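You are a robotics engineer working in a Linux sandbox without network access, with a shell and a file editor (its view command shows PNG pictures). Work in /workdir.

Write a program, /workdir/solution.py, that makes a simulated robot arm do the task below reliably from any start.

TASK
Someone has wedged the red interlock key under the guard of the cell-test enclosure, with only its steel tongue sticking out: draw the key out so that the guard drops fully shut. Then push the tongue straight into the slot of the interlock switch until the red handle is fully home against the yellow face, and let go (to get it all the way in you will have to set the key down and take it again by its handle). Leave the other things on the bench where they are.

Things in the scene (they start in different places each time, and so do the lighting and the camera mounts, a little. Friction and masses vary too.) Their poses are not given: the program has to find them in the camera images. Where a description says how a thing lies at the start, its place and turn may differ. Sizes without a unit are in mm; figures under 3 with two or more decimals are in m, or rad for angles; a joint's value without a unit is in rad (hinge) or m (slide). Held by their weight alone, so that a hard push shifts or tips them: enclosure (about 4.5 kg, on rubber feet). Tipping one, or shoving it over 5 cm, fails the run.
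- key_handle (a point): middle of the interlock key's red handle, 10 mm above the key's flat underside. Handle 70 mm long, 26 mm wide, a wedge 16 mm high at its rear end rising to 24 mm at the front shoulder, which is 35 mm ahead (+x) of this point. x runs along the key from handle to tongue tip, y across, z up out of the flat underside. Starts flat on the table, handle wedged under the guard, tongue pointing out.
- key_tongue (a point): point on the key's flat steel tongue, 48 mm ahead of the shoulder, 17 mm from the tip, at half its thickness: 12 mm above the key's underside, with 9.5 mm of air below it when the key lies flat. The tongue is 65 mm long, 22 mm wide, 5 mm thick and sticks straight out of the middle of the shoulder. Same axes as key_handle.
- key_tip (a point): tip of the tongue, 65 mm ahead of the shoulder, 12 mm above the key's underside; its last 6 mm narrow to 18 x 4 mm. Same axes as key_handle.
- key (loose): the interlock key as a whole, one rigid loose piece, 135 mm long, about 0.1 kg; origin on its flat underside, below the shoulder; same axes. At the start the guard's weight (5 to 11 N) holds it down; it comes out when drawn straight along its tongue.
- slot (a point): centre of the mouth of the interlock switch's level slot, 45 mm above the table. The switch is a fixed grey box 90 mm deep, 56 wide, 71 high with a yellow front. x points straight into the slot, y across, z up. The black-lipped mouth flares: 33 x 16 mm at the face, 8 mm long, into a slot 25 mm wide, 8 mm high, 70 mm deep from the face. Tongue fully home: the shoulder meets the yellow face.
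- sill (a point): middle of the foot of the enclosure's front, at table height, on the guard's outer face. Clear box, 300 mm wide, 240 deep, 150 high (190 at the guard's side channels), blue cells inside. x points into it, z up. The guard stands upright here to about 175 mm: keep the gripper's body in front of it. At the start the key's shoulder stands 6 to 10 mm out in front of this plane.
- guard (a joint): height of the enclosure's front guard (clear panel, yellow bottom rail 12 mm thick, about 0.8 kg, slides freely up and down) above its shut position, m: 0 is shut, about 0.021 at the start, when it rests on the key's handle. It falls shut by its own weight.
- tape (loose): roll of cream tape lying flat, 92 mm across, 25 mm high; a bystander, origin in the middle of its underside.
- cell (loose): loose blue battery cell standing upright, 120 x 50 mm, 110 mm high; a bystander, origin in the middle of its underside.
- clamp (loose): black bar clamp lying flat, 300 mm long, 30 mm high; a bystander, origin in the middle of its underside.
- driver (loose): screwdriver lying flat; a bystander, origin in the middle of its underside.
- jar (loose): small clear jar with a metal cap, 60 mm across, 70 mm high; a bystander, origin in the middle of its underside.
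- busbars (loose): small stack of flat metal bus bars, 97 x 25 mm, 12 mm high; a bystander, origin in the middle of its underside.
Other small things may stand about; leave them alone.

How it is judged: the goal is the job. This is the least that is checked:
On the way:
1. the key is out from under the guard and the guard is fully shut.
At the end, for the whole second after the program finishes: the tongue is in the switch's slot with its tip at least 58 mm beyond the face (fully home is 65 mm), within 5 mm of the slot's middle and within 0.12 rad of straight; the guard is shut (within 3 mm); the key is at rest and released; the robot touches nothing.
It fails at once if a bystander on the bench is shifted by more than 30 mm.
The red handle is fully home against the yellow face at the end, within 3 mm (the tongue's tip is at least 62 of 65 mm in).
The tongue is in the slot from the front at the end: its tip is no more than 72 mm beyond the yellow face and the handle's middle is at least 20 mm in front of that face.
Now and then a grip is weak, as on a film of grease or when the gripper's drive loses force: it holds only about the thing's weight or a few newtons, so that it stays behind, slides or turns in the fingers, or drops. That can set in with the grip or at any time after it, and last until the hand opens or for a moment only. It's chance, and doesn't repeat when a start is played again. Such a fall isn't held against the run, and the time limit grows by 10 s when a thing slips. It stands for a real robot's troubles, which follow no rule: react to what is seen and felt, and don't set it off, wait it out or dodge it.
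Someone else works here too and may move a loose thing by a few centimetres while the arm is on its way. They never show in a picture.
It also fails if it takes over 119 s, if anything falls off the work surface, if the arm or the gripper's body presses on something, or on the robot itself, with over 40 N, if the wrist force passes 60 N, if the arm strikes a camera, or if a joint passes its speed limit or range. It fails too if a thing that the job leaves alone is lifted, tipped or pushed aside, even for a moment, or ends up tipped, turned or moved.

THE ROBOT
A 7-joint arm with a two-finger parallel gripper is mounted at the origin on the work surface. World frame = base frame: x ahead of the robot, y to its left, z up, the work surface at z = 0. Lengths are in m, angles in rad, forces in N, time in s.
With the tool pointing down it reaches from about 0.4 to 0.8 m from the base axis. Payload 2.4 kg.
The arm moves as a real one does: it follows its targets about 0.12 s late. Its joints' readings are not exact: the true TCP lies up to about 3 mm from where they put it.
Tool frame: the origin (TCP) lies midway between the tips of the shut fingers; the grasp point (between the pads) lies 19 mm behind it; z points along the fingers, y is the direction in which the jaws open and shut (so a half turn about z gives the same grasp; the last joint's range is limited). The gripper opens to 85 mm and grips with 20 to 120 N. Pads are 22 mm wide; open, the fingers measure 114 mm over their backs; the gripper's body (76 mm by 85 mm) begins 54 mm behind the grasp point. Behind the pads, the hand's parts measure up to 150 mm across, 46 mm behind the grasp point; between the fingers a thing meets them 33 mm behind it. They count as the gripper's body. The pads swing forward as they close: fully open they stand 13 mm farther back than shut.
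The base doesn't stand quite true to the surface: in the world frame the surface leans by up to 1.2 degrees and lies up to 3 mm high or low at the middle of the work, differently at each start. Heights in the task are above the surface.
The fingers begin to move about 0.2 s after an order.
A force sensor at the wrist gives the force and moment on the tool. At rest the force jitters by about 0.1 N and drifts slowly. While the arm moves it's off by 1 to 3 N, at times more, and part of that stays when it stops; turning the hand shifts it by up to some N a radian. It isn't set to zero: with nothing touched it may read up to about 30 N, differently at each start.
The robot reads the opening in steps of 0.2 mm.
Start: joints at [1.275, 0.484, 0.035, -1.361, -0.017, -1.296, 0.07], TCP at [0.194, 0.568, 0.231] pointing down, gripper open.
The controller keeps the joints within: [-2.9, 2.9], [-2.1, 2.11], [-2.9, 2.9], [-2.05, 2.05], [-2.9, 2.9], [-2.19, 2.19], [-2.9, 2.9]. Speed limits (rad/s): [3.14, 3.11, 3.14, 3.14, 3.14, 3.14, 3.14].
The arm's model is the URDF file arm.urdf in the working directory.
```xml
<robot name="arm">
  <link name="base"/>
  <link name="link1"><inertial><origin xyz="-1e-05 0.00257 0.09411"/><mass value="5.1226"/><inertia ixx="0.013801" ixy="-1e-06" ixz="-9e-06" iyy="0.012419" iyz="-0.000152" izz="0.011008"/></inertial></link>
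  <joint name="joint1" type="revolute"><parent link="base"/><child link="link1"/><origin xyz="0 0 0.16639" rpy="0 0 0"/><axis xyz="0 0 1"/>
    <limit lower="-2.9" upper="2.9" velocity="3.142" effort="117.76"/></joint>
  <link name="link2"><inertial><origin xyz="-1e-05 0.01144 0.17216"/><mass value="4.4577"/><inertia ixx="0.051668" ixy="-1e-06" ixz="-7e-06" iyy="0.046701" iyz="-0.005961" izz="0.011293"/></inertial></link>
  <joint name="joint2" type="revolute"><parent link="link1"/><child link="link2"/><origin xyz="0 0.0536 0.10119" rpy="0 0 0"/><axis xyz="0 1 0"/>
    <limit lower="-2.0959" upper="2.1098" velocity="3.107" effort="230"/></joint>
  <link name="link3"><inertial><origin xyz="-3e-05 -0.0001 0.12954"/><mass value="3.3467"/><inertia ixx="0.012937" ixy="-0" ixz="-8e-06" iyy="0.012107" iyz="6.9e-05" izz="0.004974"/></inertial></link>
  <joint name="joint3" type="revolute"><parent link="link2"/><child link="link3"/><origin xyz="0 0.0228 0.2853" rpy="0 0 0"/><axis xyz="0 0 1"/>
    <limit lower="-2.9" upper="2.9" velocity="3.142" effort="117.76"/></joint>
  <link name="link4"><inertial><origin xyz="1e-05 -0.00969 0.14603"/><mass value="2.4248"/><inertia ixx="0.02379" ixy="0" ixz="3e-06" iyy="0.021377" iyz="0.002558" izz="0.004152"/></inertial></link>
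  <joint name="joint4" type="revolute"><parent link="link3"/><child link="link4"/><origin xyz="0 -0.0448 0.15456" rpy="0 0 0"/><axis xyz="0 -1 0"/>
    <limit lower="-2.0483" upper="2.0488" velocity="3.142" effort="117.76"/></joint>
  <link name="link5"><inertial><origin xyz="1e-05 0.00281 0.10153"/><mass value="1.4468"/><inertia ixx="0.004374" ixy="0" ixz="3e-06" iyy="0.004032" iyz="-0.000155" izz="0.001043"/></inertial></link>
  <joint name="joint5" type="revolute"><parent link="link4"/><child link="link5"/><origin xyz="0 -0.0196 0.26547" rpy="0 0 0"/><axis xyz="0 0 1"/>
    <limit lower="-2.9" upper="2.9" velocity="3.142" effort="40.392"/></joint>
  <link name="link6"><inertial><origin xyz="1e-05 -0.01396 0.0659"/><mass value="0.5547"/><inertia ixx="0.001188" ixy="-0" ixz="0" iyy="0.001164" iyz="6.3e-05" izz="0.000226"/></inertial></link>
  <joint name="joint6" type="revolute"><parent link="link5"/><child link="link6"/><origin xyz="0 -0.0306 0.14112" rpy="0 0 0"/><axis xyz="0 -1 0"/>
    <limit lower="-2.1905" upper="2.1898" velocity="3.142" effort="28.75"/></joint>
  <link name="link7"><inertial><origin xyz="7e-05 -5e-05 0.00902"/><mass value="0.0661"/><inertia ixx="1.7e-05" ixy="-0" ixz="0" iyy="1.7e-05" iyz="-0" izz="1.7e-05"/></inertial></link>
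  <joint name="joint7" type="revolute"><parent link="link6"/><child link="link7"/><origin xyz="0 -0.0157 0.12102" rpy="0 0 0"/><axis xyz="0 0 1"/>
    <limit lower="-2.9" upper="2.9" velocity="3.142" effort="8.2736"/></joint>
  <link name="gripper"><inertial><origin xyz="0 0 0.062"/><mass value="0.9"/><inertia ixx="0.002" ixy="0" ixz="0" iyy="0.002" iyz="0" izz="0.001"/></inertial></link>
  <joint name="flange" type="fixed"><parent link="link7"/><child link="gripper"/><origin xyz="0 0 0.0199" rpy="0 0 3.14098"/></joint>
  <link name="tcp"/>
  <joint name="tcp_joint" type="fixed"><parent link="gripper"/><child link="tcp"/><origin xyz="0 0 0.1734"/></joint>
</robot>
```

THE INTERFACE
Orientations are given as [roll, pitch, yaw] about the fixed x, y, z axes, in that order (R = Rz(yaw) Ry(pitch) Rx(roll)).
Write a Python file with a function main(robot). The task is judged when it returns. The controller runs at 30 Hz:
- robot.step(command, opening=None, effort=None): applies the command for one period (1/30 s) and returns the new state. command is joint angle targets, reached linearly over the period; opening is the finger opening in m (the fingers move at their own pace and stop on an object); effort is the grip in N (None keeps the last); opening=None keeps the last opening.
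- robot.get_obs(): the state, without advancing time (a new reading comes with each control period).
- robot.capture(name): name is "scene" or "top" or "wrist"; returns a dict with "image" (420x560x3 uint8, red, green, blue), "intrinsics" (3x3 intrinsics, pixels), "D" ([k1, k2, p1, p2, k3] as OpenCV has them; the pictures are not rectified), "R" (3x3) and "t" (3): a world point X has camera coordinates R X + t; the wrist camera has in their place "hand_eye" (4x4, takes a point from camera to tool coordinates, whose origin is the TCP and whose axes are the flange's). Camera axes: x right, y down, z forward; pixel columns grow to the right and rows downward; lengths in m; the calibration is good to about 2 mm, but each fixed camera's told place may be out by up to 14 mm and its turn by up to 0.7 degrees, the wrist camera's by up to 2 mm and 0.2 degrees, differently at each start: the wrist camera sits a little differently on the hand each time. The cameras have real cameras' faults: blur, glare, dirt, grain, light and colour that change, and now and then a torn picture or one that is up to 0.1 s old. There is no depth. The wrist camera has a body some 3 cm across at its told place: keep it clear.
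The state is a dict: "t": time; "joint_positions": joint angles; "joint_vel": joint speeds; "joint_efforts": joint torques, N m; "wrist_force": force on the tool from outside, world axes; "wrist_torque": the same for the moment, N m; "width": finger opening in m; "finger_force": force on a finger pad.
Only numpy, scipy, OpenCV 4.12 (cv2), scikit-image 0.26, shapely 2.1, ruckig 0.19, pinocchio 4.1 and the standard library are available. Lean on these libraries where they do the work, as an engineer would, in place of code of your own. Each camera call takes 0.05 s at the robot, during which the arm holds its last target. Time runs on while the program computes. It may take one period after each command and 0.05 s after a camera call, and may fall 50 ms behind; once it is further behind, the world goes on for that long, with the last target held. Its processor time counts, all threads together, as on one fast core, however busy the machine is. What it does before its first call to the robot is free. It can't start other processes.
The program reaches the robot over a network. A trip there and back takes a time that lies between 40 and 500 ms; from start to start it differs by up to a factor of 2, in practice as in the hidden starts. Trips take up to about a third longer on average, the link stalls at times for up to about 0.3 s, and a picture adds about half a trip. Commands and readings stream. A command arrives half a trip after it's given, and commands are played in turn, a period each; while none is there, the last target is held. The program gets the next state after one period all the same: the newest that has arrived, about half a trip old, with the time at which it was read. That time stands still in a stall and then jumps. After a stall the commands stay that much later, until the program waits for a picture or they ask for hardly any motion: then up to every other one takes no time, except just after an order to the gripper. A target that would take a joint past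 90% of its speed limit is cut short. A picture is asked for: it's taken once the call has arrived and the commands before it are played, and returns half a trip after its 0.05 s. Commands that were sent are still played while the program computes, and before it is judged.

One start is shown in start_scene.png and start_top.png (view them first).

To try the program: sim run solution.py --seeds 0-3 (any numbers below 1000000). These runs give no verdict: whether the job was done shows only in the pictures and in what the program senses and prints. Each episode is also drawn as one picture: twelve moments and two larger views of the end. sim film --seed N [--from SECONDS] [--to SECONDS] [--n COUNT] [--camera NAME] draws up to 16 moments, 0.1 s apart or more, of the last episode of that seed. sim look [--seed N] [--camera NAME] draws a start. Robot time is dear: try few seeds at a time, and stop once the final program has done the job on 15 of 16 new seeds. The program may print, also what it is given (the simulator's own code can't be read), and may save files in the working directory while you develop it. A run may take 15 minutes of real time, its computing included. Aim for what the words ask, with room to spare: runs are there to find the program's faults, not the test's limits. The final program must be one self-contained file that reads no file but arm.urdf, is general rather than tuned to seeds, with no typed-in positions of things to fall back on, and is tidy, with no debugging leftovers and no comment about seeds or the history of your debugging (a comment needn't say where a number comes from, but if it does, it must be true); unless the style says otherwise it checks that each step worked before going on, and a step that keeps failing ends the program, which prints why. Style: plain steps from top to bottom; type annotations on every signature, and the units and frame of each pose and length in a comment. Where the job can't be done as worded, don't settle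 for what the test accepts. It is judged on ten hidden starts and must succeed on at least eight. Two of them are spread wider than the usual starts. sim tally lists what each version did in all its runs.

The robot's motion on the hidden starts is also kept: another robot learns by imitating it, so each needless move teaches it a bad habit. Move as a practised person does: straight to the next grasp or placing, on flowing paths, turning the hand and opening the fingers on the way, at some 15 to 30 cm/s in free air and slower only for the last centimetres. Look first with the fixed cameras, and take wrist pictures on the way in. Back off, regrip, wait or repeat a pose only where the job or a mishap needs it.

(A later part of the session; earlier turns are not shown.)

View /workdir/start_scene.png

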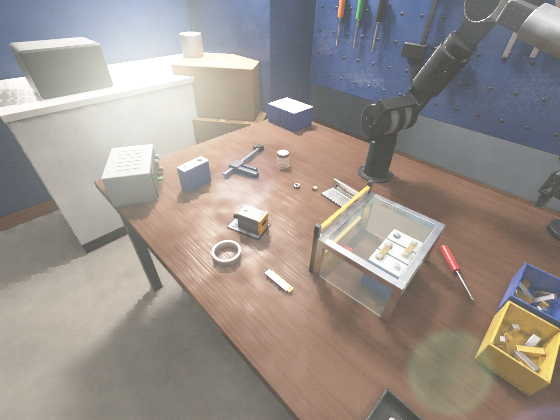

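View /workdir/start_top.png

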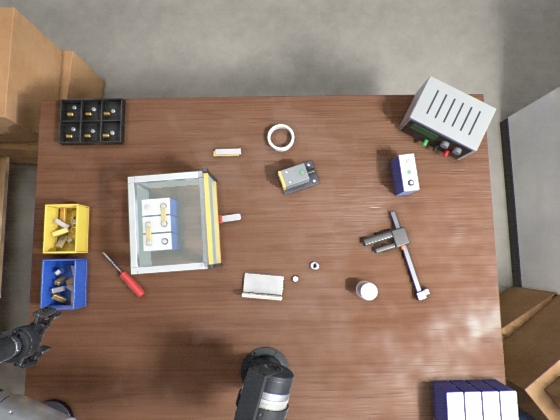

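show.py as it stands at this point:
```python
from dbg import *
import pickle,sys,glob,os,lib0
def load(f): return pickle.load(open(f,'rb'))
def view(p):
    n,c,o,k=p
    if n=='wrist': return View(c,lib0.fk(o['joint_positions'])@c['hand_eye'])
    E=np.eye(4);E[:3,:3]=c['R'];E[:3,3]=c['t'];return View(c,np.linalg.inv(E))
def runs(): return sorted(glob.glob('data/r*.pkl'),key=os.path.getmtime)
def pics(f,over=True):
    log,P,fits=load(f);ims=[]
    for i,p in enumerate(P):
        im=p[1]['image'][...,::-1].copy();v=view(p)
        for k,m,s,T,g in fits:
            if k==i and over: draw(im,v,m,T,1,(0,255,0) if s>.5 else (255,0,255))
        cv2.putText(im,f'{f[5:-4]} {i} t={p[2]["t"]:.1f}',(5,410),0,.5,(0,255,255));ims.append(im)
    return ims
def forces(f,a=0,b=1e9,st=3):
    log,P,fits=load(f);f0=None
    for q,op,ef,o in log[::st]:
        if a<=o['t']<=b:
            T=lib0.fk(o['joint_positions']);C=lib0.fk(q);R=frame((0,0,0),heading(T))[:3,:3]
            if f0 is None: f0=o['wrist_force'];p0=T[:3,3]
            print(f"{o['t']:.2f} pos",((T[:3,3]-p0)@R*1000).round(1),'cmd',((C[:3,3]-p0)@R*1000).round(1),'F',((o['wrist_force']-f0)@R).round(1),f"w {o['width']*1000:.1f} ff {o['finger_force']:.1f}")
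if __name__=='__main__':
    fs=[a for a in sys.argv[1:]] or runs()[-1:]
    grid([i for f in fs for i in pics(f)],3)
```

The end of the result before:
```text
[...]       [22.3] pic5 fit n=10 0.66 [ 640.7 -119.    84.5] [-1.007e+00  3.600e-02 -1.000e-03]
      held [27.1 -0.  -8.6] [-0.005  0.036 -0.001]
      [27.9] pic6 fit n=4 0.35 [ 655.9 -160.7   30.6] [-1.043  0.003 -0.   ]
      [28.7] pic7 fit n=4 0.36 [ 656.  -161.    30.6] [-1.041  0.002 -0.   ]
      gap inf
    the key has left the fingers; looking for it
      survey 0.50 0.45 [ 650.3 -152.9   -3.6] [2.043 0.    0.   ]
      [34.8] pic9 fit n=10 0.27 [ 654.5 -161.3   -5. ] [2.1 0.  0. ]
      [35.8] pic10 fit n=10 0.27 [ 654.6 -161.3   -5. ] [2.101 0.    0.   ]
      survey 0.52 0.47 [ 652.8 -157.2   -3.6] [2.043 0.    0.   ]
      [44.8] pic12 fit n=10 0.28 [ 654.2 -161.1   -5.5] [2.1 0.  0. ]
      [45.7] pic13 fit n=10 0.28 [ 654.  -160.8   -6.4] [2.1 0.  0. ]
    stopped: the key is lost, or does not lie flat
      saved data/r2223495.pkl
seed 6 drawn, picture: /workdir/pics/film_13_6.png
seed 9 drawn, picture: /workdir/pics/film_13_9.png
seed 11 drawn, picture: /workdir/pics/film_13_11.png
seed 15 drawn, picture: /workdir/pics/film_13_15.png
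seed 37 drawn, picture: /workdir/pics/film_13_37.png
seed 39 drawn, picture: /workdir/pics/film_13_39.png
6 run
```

```bash
cd /workdir; python -c "
from show import *
a=pics('data/r2223431.pkl',0);b=pics('data/r2223495.pkl',0);c=pics('data/r2223566.pkl',0)
grid([a[i] for i in (2,3,8,9)]+[b[i] for i in (1,3,5,6)]+[c[i] for i in (1,2,3,4)],4)
forces('data/r2223495.pkl',5,17,5);print();forces('data/r2223566.pkl',5.5,23,5);print();forces('data/r2223431.pkl',7,11,4)"
```

View /workdir/m.png

```text
5.10 pos [0. 0. 0.] cmd [ -1.7  -1.2 -10.6] F [0. 0. 0.] w 85.3 ff 0.0
5.28 pos [-0.2 -0.  -0. ] cmd [ -4.9  -3.9 -34.2] F [0.2 0.1 0.1] w 85.3 ff 0.0
5.45 pos [-0.3 -0.1 -0.1] cmd [ -7.8  -6.3 -58.2] F [0.1 0.1 0.1] w 85.3 ff 0.0
5.64 pos [-0.5  0.  -1.1] cmd [ -8.8  -7.2 -74.2] F [0.2 0.2 0.7] w 68.6 ff 0.0
5.78 pos [-1.7 -0.5 -9.3] cmd [ -8.7  -7.4 -86. ] F [-0.6 -0.1  0.4] w 60.0 ff 0.0
5.98 pos [ -4.8  -4.7 -36.9] cmd [ -8.2  -8.  -95.7] F [-0.4 -0.4  0. ] w 60.0 ff 0.0
6.15 pos [ -6.8  -8.2 -60.4] cmd [ -7.9  -8.4 -98.9] F [-0.6 -0.8 -0.5] w 60.0 ff 0.0
6.28 pos [ -7.5  -8.9 -73.1] cmd [ -7.7  -8.5 -98.9] F [ 0.1 -0.2 -0.6] w 60.0 ff 0.0
6.48 pos [ -7.8  -8.3 -86.9] cmd [ -7.7  -8.5 -98.9] F [ 0.1 -0.3 -0.2] w 60.0 ff 0.0
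6.58 pos [ -7.7  -8.5 -92.6] cmd [ -7.7  -8.5 -98.9] F [-0.1 -0.3  0.2] w 60.0 ff 0.0
6.82 pos [ -7.7  -8.6 -98.8] cmd [ -7.7  -8.5 -98.9] F [ 0.2 -0.2  0. ] w 60.0 ff 0.0
6.97 pos [ -7.8  -8.3 -98.8] cmd [ -7.7  -8.5 -98.9] F [ 0.2 -0.2 -0. ] w 54.1 ff 0.0
7.08 pos [ -7.7  -8.4 -98.8] cmd [ -7.7  -8.5 -98.9] F [ 0.2 -0.3 -0.1] w 39.2 ff 0.0
7.26 pos [ -7.8  -8.4 -98.8] cmd [ -7.7  -8.5 -98.9] F [ 0.1 -0.3  0. ] w 11.7 ff 0.0
7.46 pos [ -7.7  -8.4 -98.8] cmd [ -7.7  -8.5 -98.9] F [ 0.2 -0.2  0.1] w 0.0 ff 0.0
7.65 pos [ -7.7  -8.6 -98.9] cmd [ -7.7  -8.5 -98.9] F [ 0.3 -0.3  0.1] w 0.0 ff 0.0
7.82 pos [ -7.6  -8.7 -99.1] cmd [ -7.7  -8.5 -98.9] F [ 0.3 -0.3  0. ] w 0.0 ff 0.0
7.98 pos [ -7.7  -8.7 -99.1] cmd [ -7.7  -8.5 -98.9] F [ 0.3 -0.3  0.2] w 0.0 ff 0.0
8.15 pos [ -7.7  -8.7 -99.1] cmd [ -7.7  -8.5 -98.9] F [ 0.2 -0.3  0. ] w 3.5 ff 0.0
8.28 pos [ -7.7  -8.7 -99. ] cmd [ -7.7  -8.5 -96.3] F [ 0.2 -0.3  0.1] w 23.2 ff 0.0
8.44 pos [ -7.7  -8.7 -99.1] cmd [ -7.4  -8.5 -79. ] F [ 0.3 -0.3  0.1] w 46.9 ff 0.0
8.63 pos [ -7.7  -8.7 -99. ] cmd [ -4.2  -8.5 -44.3] F [ 0.2 -0.3 -0. ] w 60.0 ff 0.0
8.78 pos [ -7.7  -8.7 -99. ] cmd [ 1.3 -8.5 -7.4] F [ 0.2 -0.3  0. ] w 60.0 ff 0.0
8.90 pos [ -7.3  -9.9 -97.2] cmd [ 3.3 -8.5  5.2] F [ 0.4 -0.5 -0.4] w 60.0 ff 0.0
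9.08 pos [ -7.2 -10.3 -76.7] cmd [ 3.3 -8.5  5.6] F [-0.1  0.5 -0.4] w 60.0 ff 0.0
10.05 pos [ 3.2 -8.6  5.5] cmd [ 3.3 -8.5  5.6] F [-0.   0.1  0. ] w 60.0 ff 0.0
10.22 pos [ 3.2 -8.6  5.5] cmd [ 3.3 -8.5  5.6] F [-0.   0.1  0.2] w 60.0 ff 0.0
11.11 pos [ 3.2 -8.5  5.5] cmd [ 2.9 -8.5  2.9] F [0.1 0.2 0.1] w 60.0 ff 0.0
11.19 pos [ 3.4 -8.5  5.5] cmd [  0.2  -8.6 -13.4] F [0.1 0.1 0.3] w 60.0 ff 0.0
11.46 pos [ 3.3 -8.5  5.5] cmd [ -4.   -8.8 -39.2] F [0.1 0.  0.3] w 60.0 ff 0.0
11.53 pos [ 3.3 -8.5  5.5] cmd [ -7.7  -9.  -63.6] F [0.  0.1 0.4] w 60.0 ff 0.0
11.76 pos [ 2.  -6.8 -3.7] cmd [ -9.2  -9.1 -80.2] F [-0.6 -0.  -0.1] w 60.0 ff 0.0
11.89 pos [ -0.5  -8.  -21.1] cmd [ -9.3  -9.  -92.1] F [-0.   0.6  0.2] w 60.0 ff 0.0
12.03 pos [ -3.9  -8.7 -42. ] cmd [  -9.3   -9.  -102.1] F [-0.   0.2  0.2] w 60.0 ff 0.0
12.20 pos [ -7.5  -9.2 -66.9] cmd [  -9.4   -8.9 -105.7] F [-0.3 -0.5 -0.6] w 60.0 ff 0.0
12.46 pos [ -9.3  -8.5 -82.2] cmd [  -9.4   -8.9 -105.9] F [-0.  -0.1  0.4] w 60.0 ff 0.0
12.52 pos [ -9.6  -8.  -85. ] cmd [  -9.4   -8.9 -105.9] F [-0.3 -0.1  0.4] w 60.0 ff 0.0
12.68 pos [ -9.3  -8.8 -96.2] cmd [  -9.4   -8.9 -105.9] F [-0.2 -0.6 -1. ] w 60.0 ff 0.0
12.89 pos [  -9.3   -9.2 -105.3] cmd [  -9.4   -8.9 -105.9] F [-0.2 -0.3 -0.3] w 60.0 ff 0.0
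13.12 pos [  -9.4   -8.8 -105.8] cmd [  -9.4   -8.9 -105.9] F [-0.2 -0.2 -0.1] w 58.6 ff 0.0
13.27 pos [  -9.4   -8.8 -105.8] cmd [  -9.4   -8.9 -105.9] F [-0.  -0.3 -0. ] w 36.7 ff 0.0
13.44 pos [  -9.4   -8.9 -105.8] cmd [  -9.4   -8.9 -105.9] F [-0.5 -0.7  1.4] w 20.2 ff 42.5
13.57 pos [  -9.3   -8.9 -105.8] cmd [  -9.    -8.9 -105.9] F [-0.5 -0.6  1.5] w 20.2 ff 42.5
13.74 pos [  -9.4   -8.9 -105.8] cmd [  -1.4   -8.9 -105.7] F [-0.5 -0.7  1.6] w 20.2 ff 42.5
13.96 pos [  -9.3   -8.9 -105.8] cmd [  16.6   -8.9 -105.2] F [-0.5 -0.6  1.5] w 20.2 ff 42.5
14.10 pos [  -9.3   -8.9 -105.8] cmd [  36.6   -8.9 -104.7] F [-0.5 -0.7  1.5] w 20.2 ff 42.5
14.16 pos [  -9.4   -8.9 -105.8] cmd [  56.5   -8.9 -104.2] F [-0.5 -0.8  1.6] w 20.2 ff 42.5
14.44 pos [   2.3   -8.9 -106. ] cmd [  73.3   -9.2 -103.7] F [-4.9 -0.1  4.2] w 20.2 ff 42.7
14.61 pos [  22.2   -8.8 -105. ] cmd [  79.    -9.  -103.6] F [-3.5 -0.9  5.4] w 20.2 ff 42.8
14.67 pos [  29.5   -8.8 -104.8] cmd [  79.1   -8.9 -103.6] F [-3.7 -0.2  4.9] w 20.2 ff 42.8
14.93 pos [  61.9   -9.6 -104.4] cmd [  79.2   -8.8 -103.6] F [0.3 0.1 0.8] w 20.2 ff 42.4
15.12 pos [  77.2   -9.1 -103.9] cmd [  79.2   -8.7 -103.6] F [ 0.3 -0.3  0.7] w 20.2 ff 42.3
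15.29 pos [  79.4   -9.1 -103.8] cmd [  79.2   -8.9 -103.6] F [ 0.1 -0.6 -0.6] w 20.2 ff 42.3
15.41 pos [  79.4   -9.1 -103.7] cmd [  79.2   -8.9 -103.6] F [-0.1 -0.7 -0. ] w 22.7 ff 0.0
15.61 pos [  79.4   -9.  -103.6] cmd [  79.2   -8.9 -100.9] F [-0.1 -0.4 -0.1] w 52.1 ff 0.0
15.71 pos [  79.4   -9.  -103.6] cmd [ 77.1  -8.9 -84.9] F [-0.1 -0.5  0. ] w 60.0 ff 0.0
15.96 pos [  79.3   -9.  -103.6] cmd [ 56.3  -8.9 -64.7] F [-0.2 -0.5  0. ] w 60.0 ff 0.0
16.12 pos [  79.3   -8.8 -103.1] cmd [ 26.2  -8.9 -53.2] F [-0.1 -0.4 -0.1] w 60.0 ff 0.0
16.29 pos [ 79.3 -10.5 -94.1] cmd [ 18.2  -8.9 -50.6] F [ 1.1 -0.4 -0.5] w 60.0 ff 0.0
16.41 pos [ 74.   -9.2 -79.5] cmd [ 18.2  -8.9 -50.6] F [ 1.2 -0.5  0.3] w 60.0 ff 0.0

5.54 pos [0. 0. 0.] cmd [ -3.1   2.8 -50. ] F [0. 0. 0.] w 85.3 ff 0.0
5.69 pos [-0.   0.1 -0.5] cmd [ -4.    3.6 -70.1] F [-0.  -0.   0.1] w 85.3 ff 0.0
5.89 pos [ -0.8   1.3 -11.9] cmd [ -4.2   3.7 -83. ] F [0.2 0.1 0.3] w 61.6 ff 0.0
6.03 pos [ -1.9   1.8 -31. ] cmd [ -4.3   3.6 -94.2] F [-0.6 -0.5  0.1] w 60.0 ff 0.0
6.21 pos [ -3.3   2.3 -58.7] cmd [  -4.4    3.5 -100.5] F [-0.4 -0.3 -0.1] w 60.0 ff 0.0
6.38 pos [ -4.2   3.  -76.1] cmd [  -4.4    3.4 -101.3] F [ 0.4 -0.5 -0.3] w 60.0 ff 0.0
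6.57 pos [ -4.4   3.5 -88.2] cmd [  -4.4    3.4 -101.3] F [-0.3 -0.5 -0.2] w 60.0 ff 0.0
6.57 pos [ -4.4   3.5 -88.2] cmd [  -4.4    3.4 -101.3] F [-0.3 -0.5 -0.2] w 60.0 ff 0.0
6.87 pos [  -4.4    3.2 -100.8] cmd [  -4.4    3.4 -101.3] F [-0.3 -0.4 -0.1] w 60.0 ff 0.0
7.10 pos [  -4.4    3.5 -101.1] cmd [  -4.4    3.4 -101.3] F [-0.2 -0.1  0.2] w 60.0 ff 0.0
7.24 pos [  -4.4    3.6 -101.1] cmd [  -4.4    3.4 -101.3] F [-0.  -0.1  0.2] w 60.0 ff 0.0
7.39 pos [  -4.4    3.6 -101.1] cmd [  -4.4    3.4 -101.3] F [ 0.  -0.2  0.1] w 43.1 ff 0.0
7.61 pos [  -4.3    3.3 -101.2] cmd [  -4.4    3.4 -101.3] F [ 0.2 -1.1  1.9] w 19.9 ff 39.7
7.77 pos [  -4.3    3.2 -101.3] cmd [  -4.     3.4 -101.3] F [ 0.2 -1.9  1.6] w 19.9 ff 39.9
7.90 pos [  -4.3    3.1 -101.5] cmd [   3.6    3.4 -101.2] F [ 0.  -0.8  0.6] w 22.0 ff 3.6
8.02 pos [  -4.3    3.1 -101.5] cmd [  21.6    3.4 -101. ] F [-0.1 -0.8  0.5] w 22.0 ff 3.6
8.26 pos [  -4.3    3.1 -101.5] cmd [  41.6    3.4 -100.8] F [-0.1 -0.8  0.7] w 22.0 ff 3.6
8.41 pos [  -2.7    2.8 -102. ] cmd [  61.5    3.3 -100.5] F [-0.6 -0.9  0.1] w 21.9 ff 3.3
8.57 pos [  10.4    2.8 -102.1] cmd [  77.6    3.3 -100.3] F [-0.6 -0.4 -0.4] w 21.7 ff 3.7
8.68 pos [  22.3    3.  -101.5] cmd [  82.5    3.4 -100.3] F [-0.4 -0.7 -0.5] w 14.2 ff 0.0
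8.94 pos [  55.     3.5 -100.6] cmd [  82.6    3.5 -100.3] F [ 0.1 -0.6 -0.3] w 0.0 ff 0.0
9.07 pos [  67.8    3.6 -100.5] cmd [  82.6    3.7 -100.3] F [ 0.5 -0.2 -0.1] w 0.0 ff 0.0
9.18 pos [  72.5    3.6 -100.4] cmd [  82.6    3.5 -100.3] F [-0.6  0.   0.2] w 0.0 ff 0.0
9.45 pos [  82.4    3.5 -100.3] cmd [  82.6    3.5 -100.3] F [ 0.1 -0.6 -0.1] w 0.0 ff 0.0
9.56 pos [  82.4    3.4 -100.3] cmd [  82.6    3.4 -100.3] F [ 0.  -0.4 -0.1] w 1.3 ff 0.0
9.76 pos [  82.4    3.5 -100.3] cmd [ 82.6   3.4 -98.9] F [ 0.1 -0.5 -0.1] w 30.7 ff 0.0
9.94 pos [  82.3   -1.3 -101.3] cmd [ 81.7   3.3 -85.8] F [ -7.9 -19.7  -0.1] w 57.9 ff 0.0
10.12 pos [  82.2   -2.4 -101.7] cmd [ 65.9   3.3 -64.9] F [ -6.8 -14.9   5. ] w 60.0 ff 0.0
10.26 pos [  82.2   -2.4 -101.6] cmd [ 34.1   3.4 -51.4] F [ -6.4 -13.9   0.5] w 60.0 ff 0.0
10.41 pos [ 82.3  -1.8 -97.6] cmd [ 21.9   3.4 -47.4] F [-3.2 -7.5 -1.8] w 60.0 ff 0.0
10.57 pos [ 80.4   2.4 -82.4] cmd [ 21.6   3.5 -47.3] F [ 0.4 -0.1 -0.4] w 60.0 ff 0.0
11.53 pos [ 21.5   3.5 -46.9] cmd [ 21.6   3.4 -47.3] F [ 0.5 -0.3 -0. ] w 60.0 ff 0.0
11.68 pos [ 21.5   3.4 -47.2] cmd [ 18.    3.7 -50.3] F [ 0.5 -0.3  0.1] w 60.0 ff 0.0
11.90 pos [ 21.5   3.4 -47.3] cmd [  4.8   4.8 -62.3] F [ 0.5 -0.2  0.1] w 60.0 ff 0.0
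12.07 pos [ 21.5   3.4 -47.3] cmd [ -3.7   5.4 -76.2] F [ 0.4 -0.2 -0. ] w 60.0 ff 0.0
12.18 pos [ 21.5   3.4 -47.3] cmd [ -4.4   5.5 -88. ] F [ 0.5 -0.2  0.1] w 60.0 ff 0.0
12.39 pos [ 17.3   4.1 -51.7] cmd [ -4.4   5.5 -98.6] F [ 0.2 -0.3  1. ] w 60.0 ff 0.0
12.50 pos [  8.6   4.8 -59.4] cmd [  -4.3    5.5 -103.2] F [ 0.3 -0.5  0.1] w 60.0 ff 0.0
12.71 pos [ -3.5   5.4 -77.2] cmd [  -4.3    5.6 -103.5] F [-0.1  0.2 -0.6] w 60.0 ff 0.0
12.89 pos [ -4.7   6.5 -89.3] cmd [  -4.3    5.6 -103.5] F [ 0.2 -0.1 -0.3] w 60.0 ff 0.0
13.03 pos [ -4.4   5.8 -97.8] cmd [  -4.3    5.6 -103.5] F [-0.2 -0.3  0.3] w 60.0 ff 0.0
13.23 pos [  -4.4    5.6 -103.3] cmd [  -4.3    5.6 -103.5] F [0.1 0.  0. ] w 60.0 ff 0.0
13.35 pos [  -4.5    5.8 -103.3] cmd [  -4.3    5.6 -103.5] F [ 0.4 -0.1 -0.1] w 60.0 ff 0.0
13.52 pos [  -4.5    5.8 -103.3] cmd [  -4.3    5.6 -103.5] F [ 0.2 -0.1 -0.1] w 38.1 ff 0.0
13.72 pos [  -4.3    5.4 -103.5] cmd [  -4.3    5.6 -103.5] F [ 0.2 -0.7  1.4] w 20.2 ff 41.8
13.89 pos [  -4.2    5.1 -103.7] cmd [  -3.2    5.6 -103.5] F [ 0.5 -2.2 -0.1] w 21.5 ff 12.3
14.03 pos [  -4.2    5.1 -103.6] cmd [   6.8    5.6 -103.4] F [ 0.5 -1.2 -0.1] w 22.0 ff 2.7
14.20 pos [  -4.2    5.1 -103.6] cmd [  25.7    5.6 -103.2] F [ 0.3 -1.2 -0.1] w 22.0 ff 2.7
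14.38 pos [  -3.9    5.2 -103.6] cmd [  45.7    5.6 -102.9] F [-0.2 -1.1 -0.1] w 22.0 ff 2.7
14.55 pos [   1.9    5.1 -104.6] cmd [  65.5    5.6 -102.7] F [ 0.3 -0.5 -0.1] w 22.0 ff 1.1
14.72 pos [  12.4    5.4 -104.1] cmd [  79.6    5.5 -102.5] F [-0. -0.  0.] w 21.7 ff 2.7
14.88 pos [  31.     5.5 -103.3] cmd [  82.6    5.6 -102.5] F [ 0.5 -0.7  0.6] w 4.8 ff 0.0
15.04 pos [  49.4    5.7 -102.9] cmd [  82.7    5.6 -102.5] F [-0.1  0.1  0. ] w 0.0 ff 0.0
15.22 pos [  69.2    5.7 -102.6] cmd [  82.7    5.7 -102.5] F [ 0.2 -0.  -0.1] w 0.0 ff 0.0
15.38 pos [  80.8    5.8 -102.5] cmd [  82.7    5.7 -102.5] F [ 0.2 -0.1  0.1] w 0.0 ff 0.0
15.57 pos [  82.7    5.7 -102.5] cmd [  82.7    5.6 -102.5] F [-0.1 -0.1  0.2] w 0.0 ff 0.0
15.66 pos [  82.7    5.6 -102.5] cmd [  82.7    5.6 -102.5] F [-0.  -0.1  0.1] w 5.8 ff 0.0
15.88 pos [  82.6    4.6 -102.7] cmd [ 82.7   5.5 -99.8] F [ -4.4 -13.8   2.5] w 39.4 ff 0.0
15.98 pos [  81.7   -1.6 -104.2] cmd [ 80.7   5.4 -83.8] F [ -9.4 -25.5   3.6] w 54.3 ff 0.0
16.14 pos [  80.5   -3.8 -104.9] cmd [ 59.8   5.4 -63.6] F [ -9.2 -21.2   1.7] w 59.8 ff 0.0
16.40 pos [  80.5   -3.7 -104.5] cmd [ 29.7   5.5 -52.1] F [ -9.6 -20.9  -0. ] w 59.8 ff 0.0
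16.48 pos [  80.6   -3.5 -102.3] cmd [ 21.7   5.5 -49.5] F [ -6.6 -14.7  -2.6] w 60.0 ff 0.0
16.73 pos [ 72.    5.5 -72.8] cmd [ 21.6   5.6 -49.5] F [1.  0.2 0.1] w 60.0 ff 0.0
17.63 pos [ 21.6   5.6 -49.3] cmd [ 21.5   5.6 -49.6] F [ 0.1 -0.3 -0.3] w 60.0 ff 0.0
17.76 pos [ 21.6   5.6 -49.3] cmd [ 15.9   6.  -53.9] F [ 0.1 -0.3 -0.4] w 60.0 ff 0.0
17.93 pos [ 21.6   5.6 -49.3] cmd [  1.9   7.2 -66.5] F [ 0.1 -0.3 -0.5] w 60.0 ff 0.0
18.12 pos [ 21.6   5.7 -49.3] cmd [ -3.9   7.7 -79.4] F [ 0.  -0.4 -0.3] w 60.0 ff 0.0
18.29 pos [ 21.6   5.7 -49.6] cmd [ -4.1   7.7 -91.1] F [ 0.  -0.3 -0.2] w 60.0 ff 0.0
18.44 pos [ 16.7   6.3 -53.9] cmd [  -4.1    7.7 -100.6] F [0.9 0.4 0. ] w 60.0 ff 0.0
18.64 pos [  0.9   7.3 -69.5] cmd [  -4.     7.7 -103.6] F [-0.7 -0.3 -0.2] w 60.0 ff 0.0
18.79 pos [ -3.9   8.2 -80.7] cmd [  -4.     7.7 -103.7] F [-0.3 -0.5  0.1] w 60.0 ff 0.0
18.95 pos [ -4.1   8.6 -91.2] cmd [  -4.     7.7 -103.7] F [ 0.2 -0.7  0.1] w 60.0 ff 0.0
19.13 pos [  -3.9    7.7 -101.2] cmd [  -4.     7.7 -103.7] F [-0.1 -0.5 -0.6] w 60.0 ff 0.0
19.27 pos [  -3.9    7.8 -103.4] cmd [  -4.     7.7 -103.7] F [ 0.2 -0.3 -0.3] w 60.0 ff 0.0
19.47 pos [  -4.     7.9 -103.4] cmd [  -4.     7.7 -103.7] F [ 0.  -0.4 -0.1] w 51.8 ff 0.0
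19.61 pos [  -4.     8.  -103.4] cmd [  -4.     7.7 -103.7] F [-0.  -0.4 -0.2] w 30.6 ff 0.0
19.80 pos [  -3.8    7.6 -103.6] cmd [  -4.     7.7 -103.7] F [-0.2 -0.9  1.7] w 20.2 ff 41.8
19.93 pos [  -3.9    7.6 -103.6] cmd [  -2.     7.7 -103.6] F [-0.1 -0.8  1.7] w 20.2 ff 41.8
20.07 pos [  -3.9    7.6 -103.6] cmd [  10.5    7.7 -103.5] F [-0.  -0.9  1.7] w 20.2 ff 41.8
20.28 pos [  -3.8    7.6 -103.6] cmd [  30.     7.7 -103.3] F [-0.1 -0.9  1.7] w 20.2 ff 41.8
20.45 pos [  -3.7    7.6 -103.8] cmd [  50.     7.7 -103.1] F [-3.9 -0.9  1.8] w 20.2 ff 41.8
20.60 pos [   3.7    7.7 -104.4] cmd [  69.4    7.6 -102.9] F [-3.8  0.4  3.9] w 20.2 ff 42.0
20.78 pos [  24.2    7.5 -103.8] cmd [  81.1    7.7 -102.7] F [-3.1 -0.1  3.4] w 20.2 ff 41.9
20.91 pos [  39.7    7.2 -103.8] cmd [  82.8    7.8 -102.7] F [-1.2 -0.3 -0.2] w 20.2 ff 41.5
21.11 pos [  55.     7.4 -103.5] cmd [  82.8    7.7 -102.7] F [-2.1  0.2 -1.8] w 20.2 ff 41.5
21.27 pos [  73.     7.5 -103. ] cmd [  82.8    7.9 -102.7] F [ 0.3 -0.3 -0.6] w 20.2 ff 41.5
21.43 pos [  82.4    7.9 -102.7] cmd [  82.8    8.  -102.7] F [ 0.2  0.1 -1. ] w 20.2 ff 41.5
21.60 pos [  83.4    7.8 -102.7] cmd [  82.8    7.8 -102.7] F [ 0. -0. -1.] w 20.2 ff 41.5
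21.73 pos [  83.2    5.  -103.1] cmd [  82.8    7.7 -102.1] F [ -7.4 -17.3   6.3] w 33.4 ff 0.0
21.90 pos [  80.5   -5.  -105.6] cmd [ 82.6   7.5 -92.1] F [-15.5 -37.2   8.1] w 58.8 ff 0.0
22.03 pos [  79.5   -4.9 -105.6] cmd [ 71.5   7.4 -71.1] F [-14.  -30.2   5.8] w 59.8 ff 0.0
22.23 pos [  79.5   -5.  -105.7] cmd [ 40.    7.5 -55.7] F [-13.9 -30.2   5.7] w 59.8 ff 0.0
22.36 pos [  79.5   -4.8 -105. ] cmd [ 22.9   7.6 -50. ] F [-13.  -25.6  -1.3] w 59.8 ff 0.0
22.59 pos [ 80.4   4.8 -89.7] cmd [ 21.8   7.7 -49.7] F [ 0.6  2.1 -0. ] w 60.0 ff 0.0
22.78 pos [ 68.1   7.8 -68.9] cmd [ 21.8   7.8 -49.7] F [ 0.2 -0.5  0.2] w 60.0 ff 0.0

7.01 pos [0. 0. 0.] cmd [ -1.5  -2.2 -42.3] F [0. 0. 0.] w 60.0 ff 0.0
7.14 pos [ -1.1  -2.5 -14.6] cmd [ -1.5  -2.2 -42.5] F [ 0.6  0.4 -0.4] w 60.0 ff 0.0
7.23 pos [ -1.4  -2.4 -21.6] cmd [ -1.5  -2.2 -42.5] F [ 0.3  0.6 -0.6] w 60.0 ff 0.0
7.40 pos [ -1.4  -2.  -32.7] cmd [ -1.5  -2.2 -42.5] F [0.8 0.6 0.1] w 60.0 ff 0.0
7.52 pos [ -1.4  -2.3 -39. ] cmd [ -1.5  -2.2 -42.5] F [ 0.7  0.4 -0.3] w 60.0 ff 0.0
7.62 pos [ -1.4  -2.4 -41.7] cmd [ -1.5  -2.2 -42.5] F [0.5 0.5 0. ] w 60.0 ff 0.0
7.81 pos [ -1.4  -2.  -42.3] cmd [ -1.5  -2.2 -42.5] F [0.5 0.7 0.1] w 59.5 ff 0.0
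7.91 pos [ -1.4  -2.  -42.3] cmd [ -1.5  -2.2 -42.5] F [ 0.5  0.7 -0. ] w 45.6 ff 0.0
8.04 pos [ -1.4  -2.  -42.3] cmd [ -1.5  -2.2 -42.5] F [0.5 0.7 0. ] w 25.6 ff 0.0
8.22 pos [ -1.4  -1.9 -42.3] cmd [ -1.5  -2.2 -42.5] F [1.8 1.  1.8] w 20.4 ff 41.5
8.33 pos [ -1.4  -1.9 -42.3] cmd [  0.5  -2.2 -42.4] F [1.2 1.3 0.1] w 21.2 ff 19.7
8.46 pos [ -1.4  -1.9 -42.3] cmd [  9.5  -2.2 -42.3] F [ 0.5  1.2 -0.1] w 21.9 ff 3.0
8.58 pos [ -1.5  -1.9 -42.3] cmd [ 24.5  -2.2 -41.9] F [ 0.5  1.1 -0.1] w 21.9 ff 3.0
8.73 pos [ -1.4  -2.  -42.3] cmd [ 40.5  -2.2 -41.6] F [0.4 1.6 0.4] w 21.9 ff 3.0
8.83 pos [ -1.5  -2.  -42.3] cmd [ 56.5  -2.2 -41.3] F [0.5 1.6 0.3] w 21.9 ff 3.0
8.96 pos [  0.6  -2.1 -42.5] cmd [ 71.9  -2.4 -41. ] F [-0.4  1.6 -0.4] w 21.9 ff 3.0
9.14 pos [ 16.2  -2.9 -43.1] cmd [ 82.4  -2.3 -40.8] F [-0.1  0.9  0.3] w 21.9 ff 1.3
9.24 pos [ 28.4  -2.9 -43. ] cmd [ 85.4  -2.2 -40.7] F [ 0.7  0.5 -0.1] w 12.4 ff 0.0
9.38 pos [ 44.8  -2.7 -42.3] cmd [ 85.5  -2.1 -40.7] F [ 0.2  0.8 -0.4] w 0.0 ff 0.0
9.53 pos [ 63.7  -3.5 -41.9] cmd [ 85.5  -2.1 -40.7] F [ 0.9  0.4 -0.1] w 0.0 ff 0.0
9.68 pos [ 78.6  -2.3 -40.6] cmd [ 85.5  -2.  -40.7] F [ 0.9  0.3 -0.2] w 0.0 ff 0.0
9.78 pos [ 83.6  -2.  -40.2] cmd [ 85.5  -2.  -40.7] F [0.8 0.5 0.3] w 0.0 ff 0.0
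9.88 pos [ 85.4  -1.9 -40. ] cmd [ 85.5  -2.1 -40.7] F [0.8 0.7 0.3] w 0.0 ff 0.0
10.05 pos [ 85.5  -2.1 -40.5] cmd [ 85.5  -2.2 -40.7] F [0.4 0.5 0. ] w 5.8 ff 0.0
10.21 pos [ 85.5  -2.2 -40.7] cmd [ 85.5  -2.2 -39.4] F [0.4 0.6 0.2] w 29.6 ff 0.0
10.33 pos [ 85.4  -2.2 -40.7] cmd [ 85.3  -2.2 -30.1] F [0.4 0.6 0.1] w 48.3 ff 0.0
10.46 pos [ 85.4  -2.2 -40.7] cmd [ 78.4  -2.2 -13.3] F [0.4 0.7 0. ] w 60.0 ff 0.0
10.60 pos [ 85.5  -2.2 -40.7] cmd [55.9 -2.2  1.3] F [0.4 0.6 0. ] w 60.0 ff 0.0
10.74 pos [ 85.4  -2.6 -40.7] cmd [32.5 -2.2  9.7] F [ 0.5  0.7 -0.1] w 60.0 ff 0.0
10.88 pos [ 85.4  -3.4 -36.3] cmd [24.9 -2.2 12.2] F [ 0.7  1.  -0.4] w 60.0 ff 0.0
10.99 pos [ 84.   -2.8 -23.7] cmd [24.5 -2.1 12.3] F [ 1.   0.8 -0.4] w 60.0 ff 0.0
```

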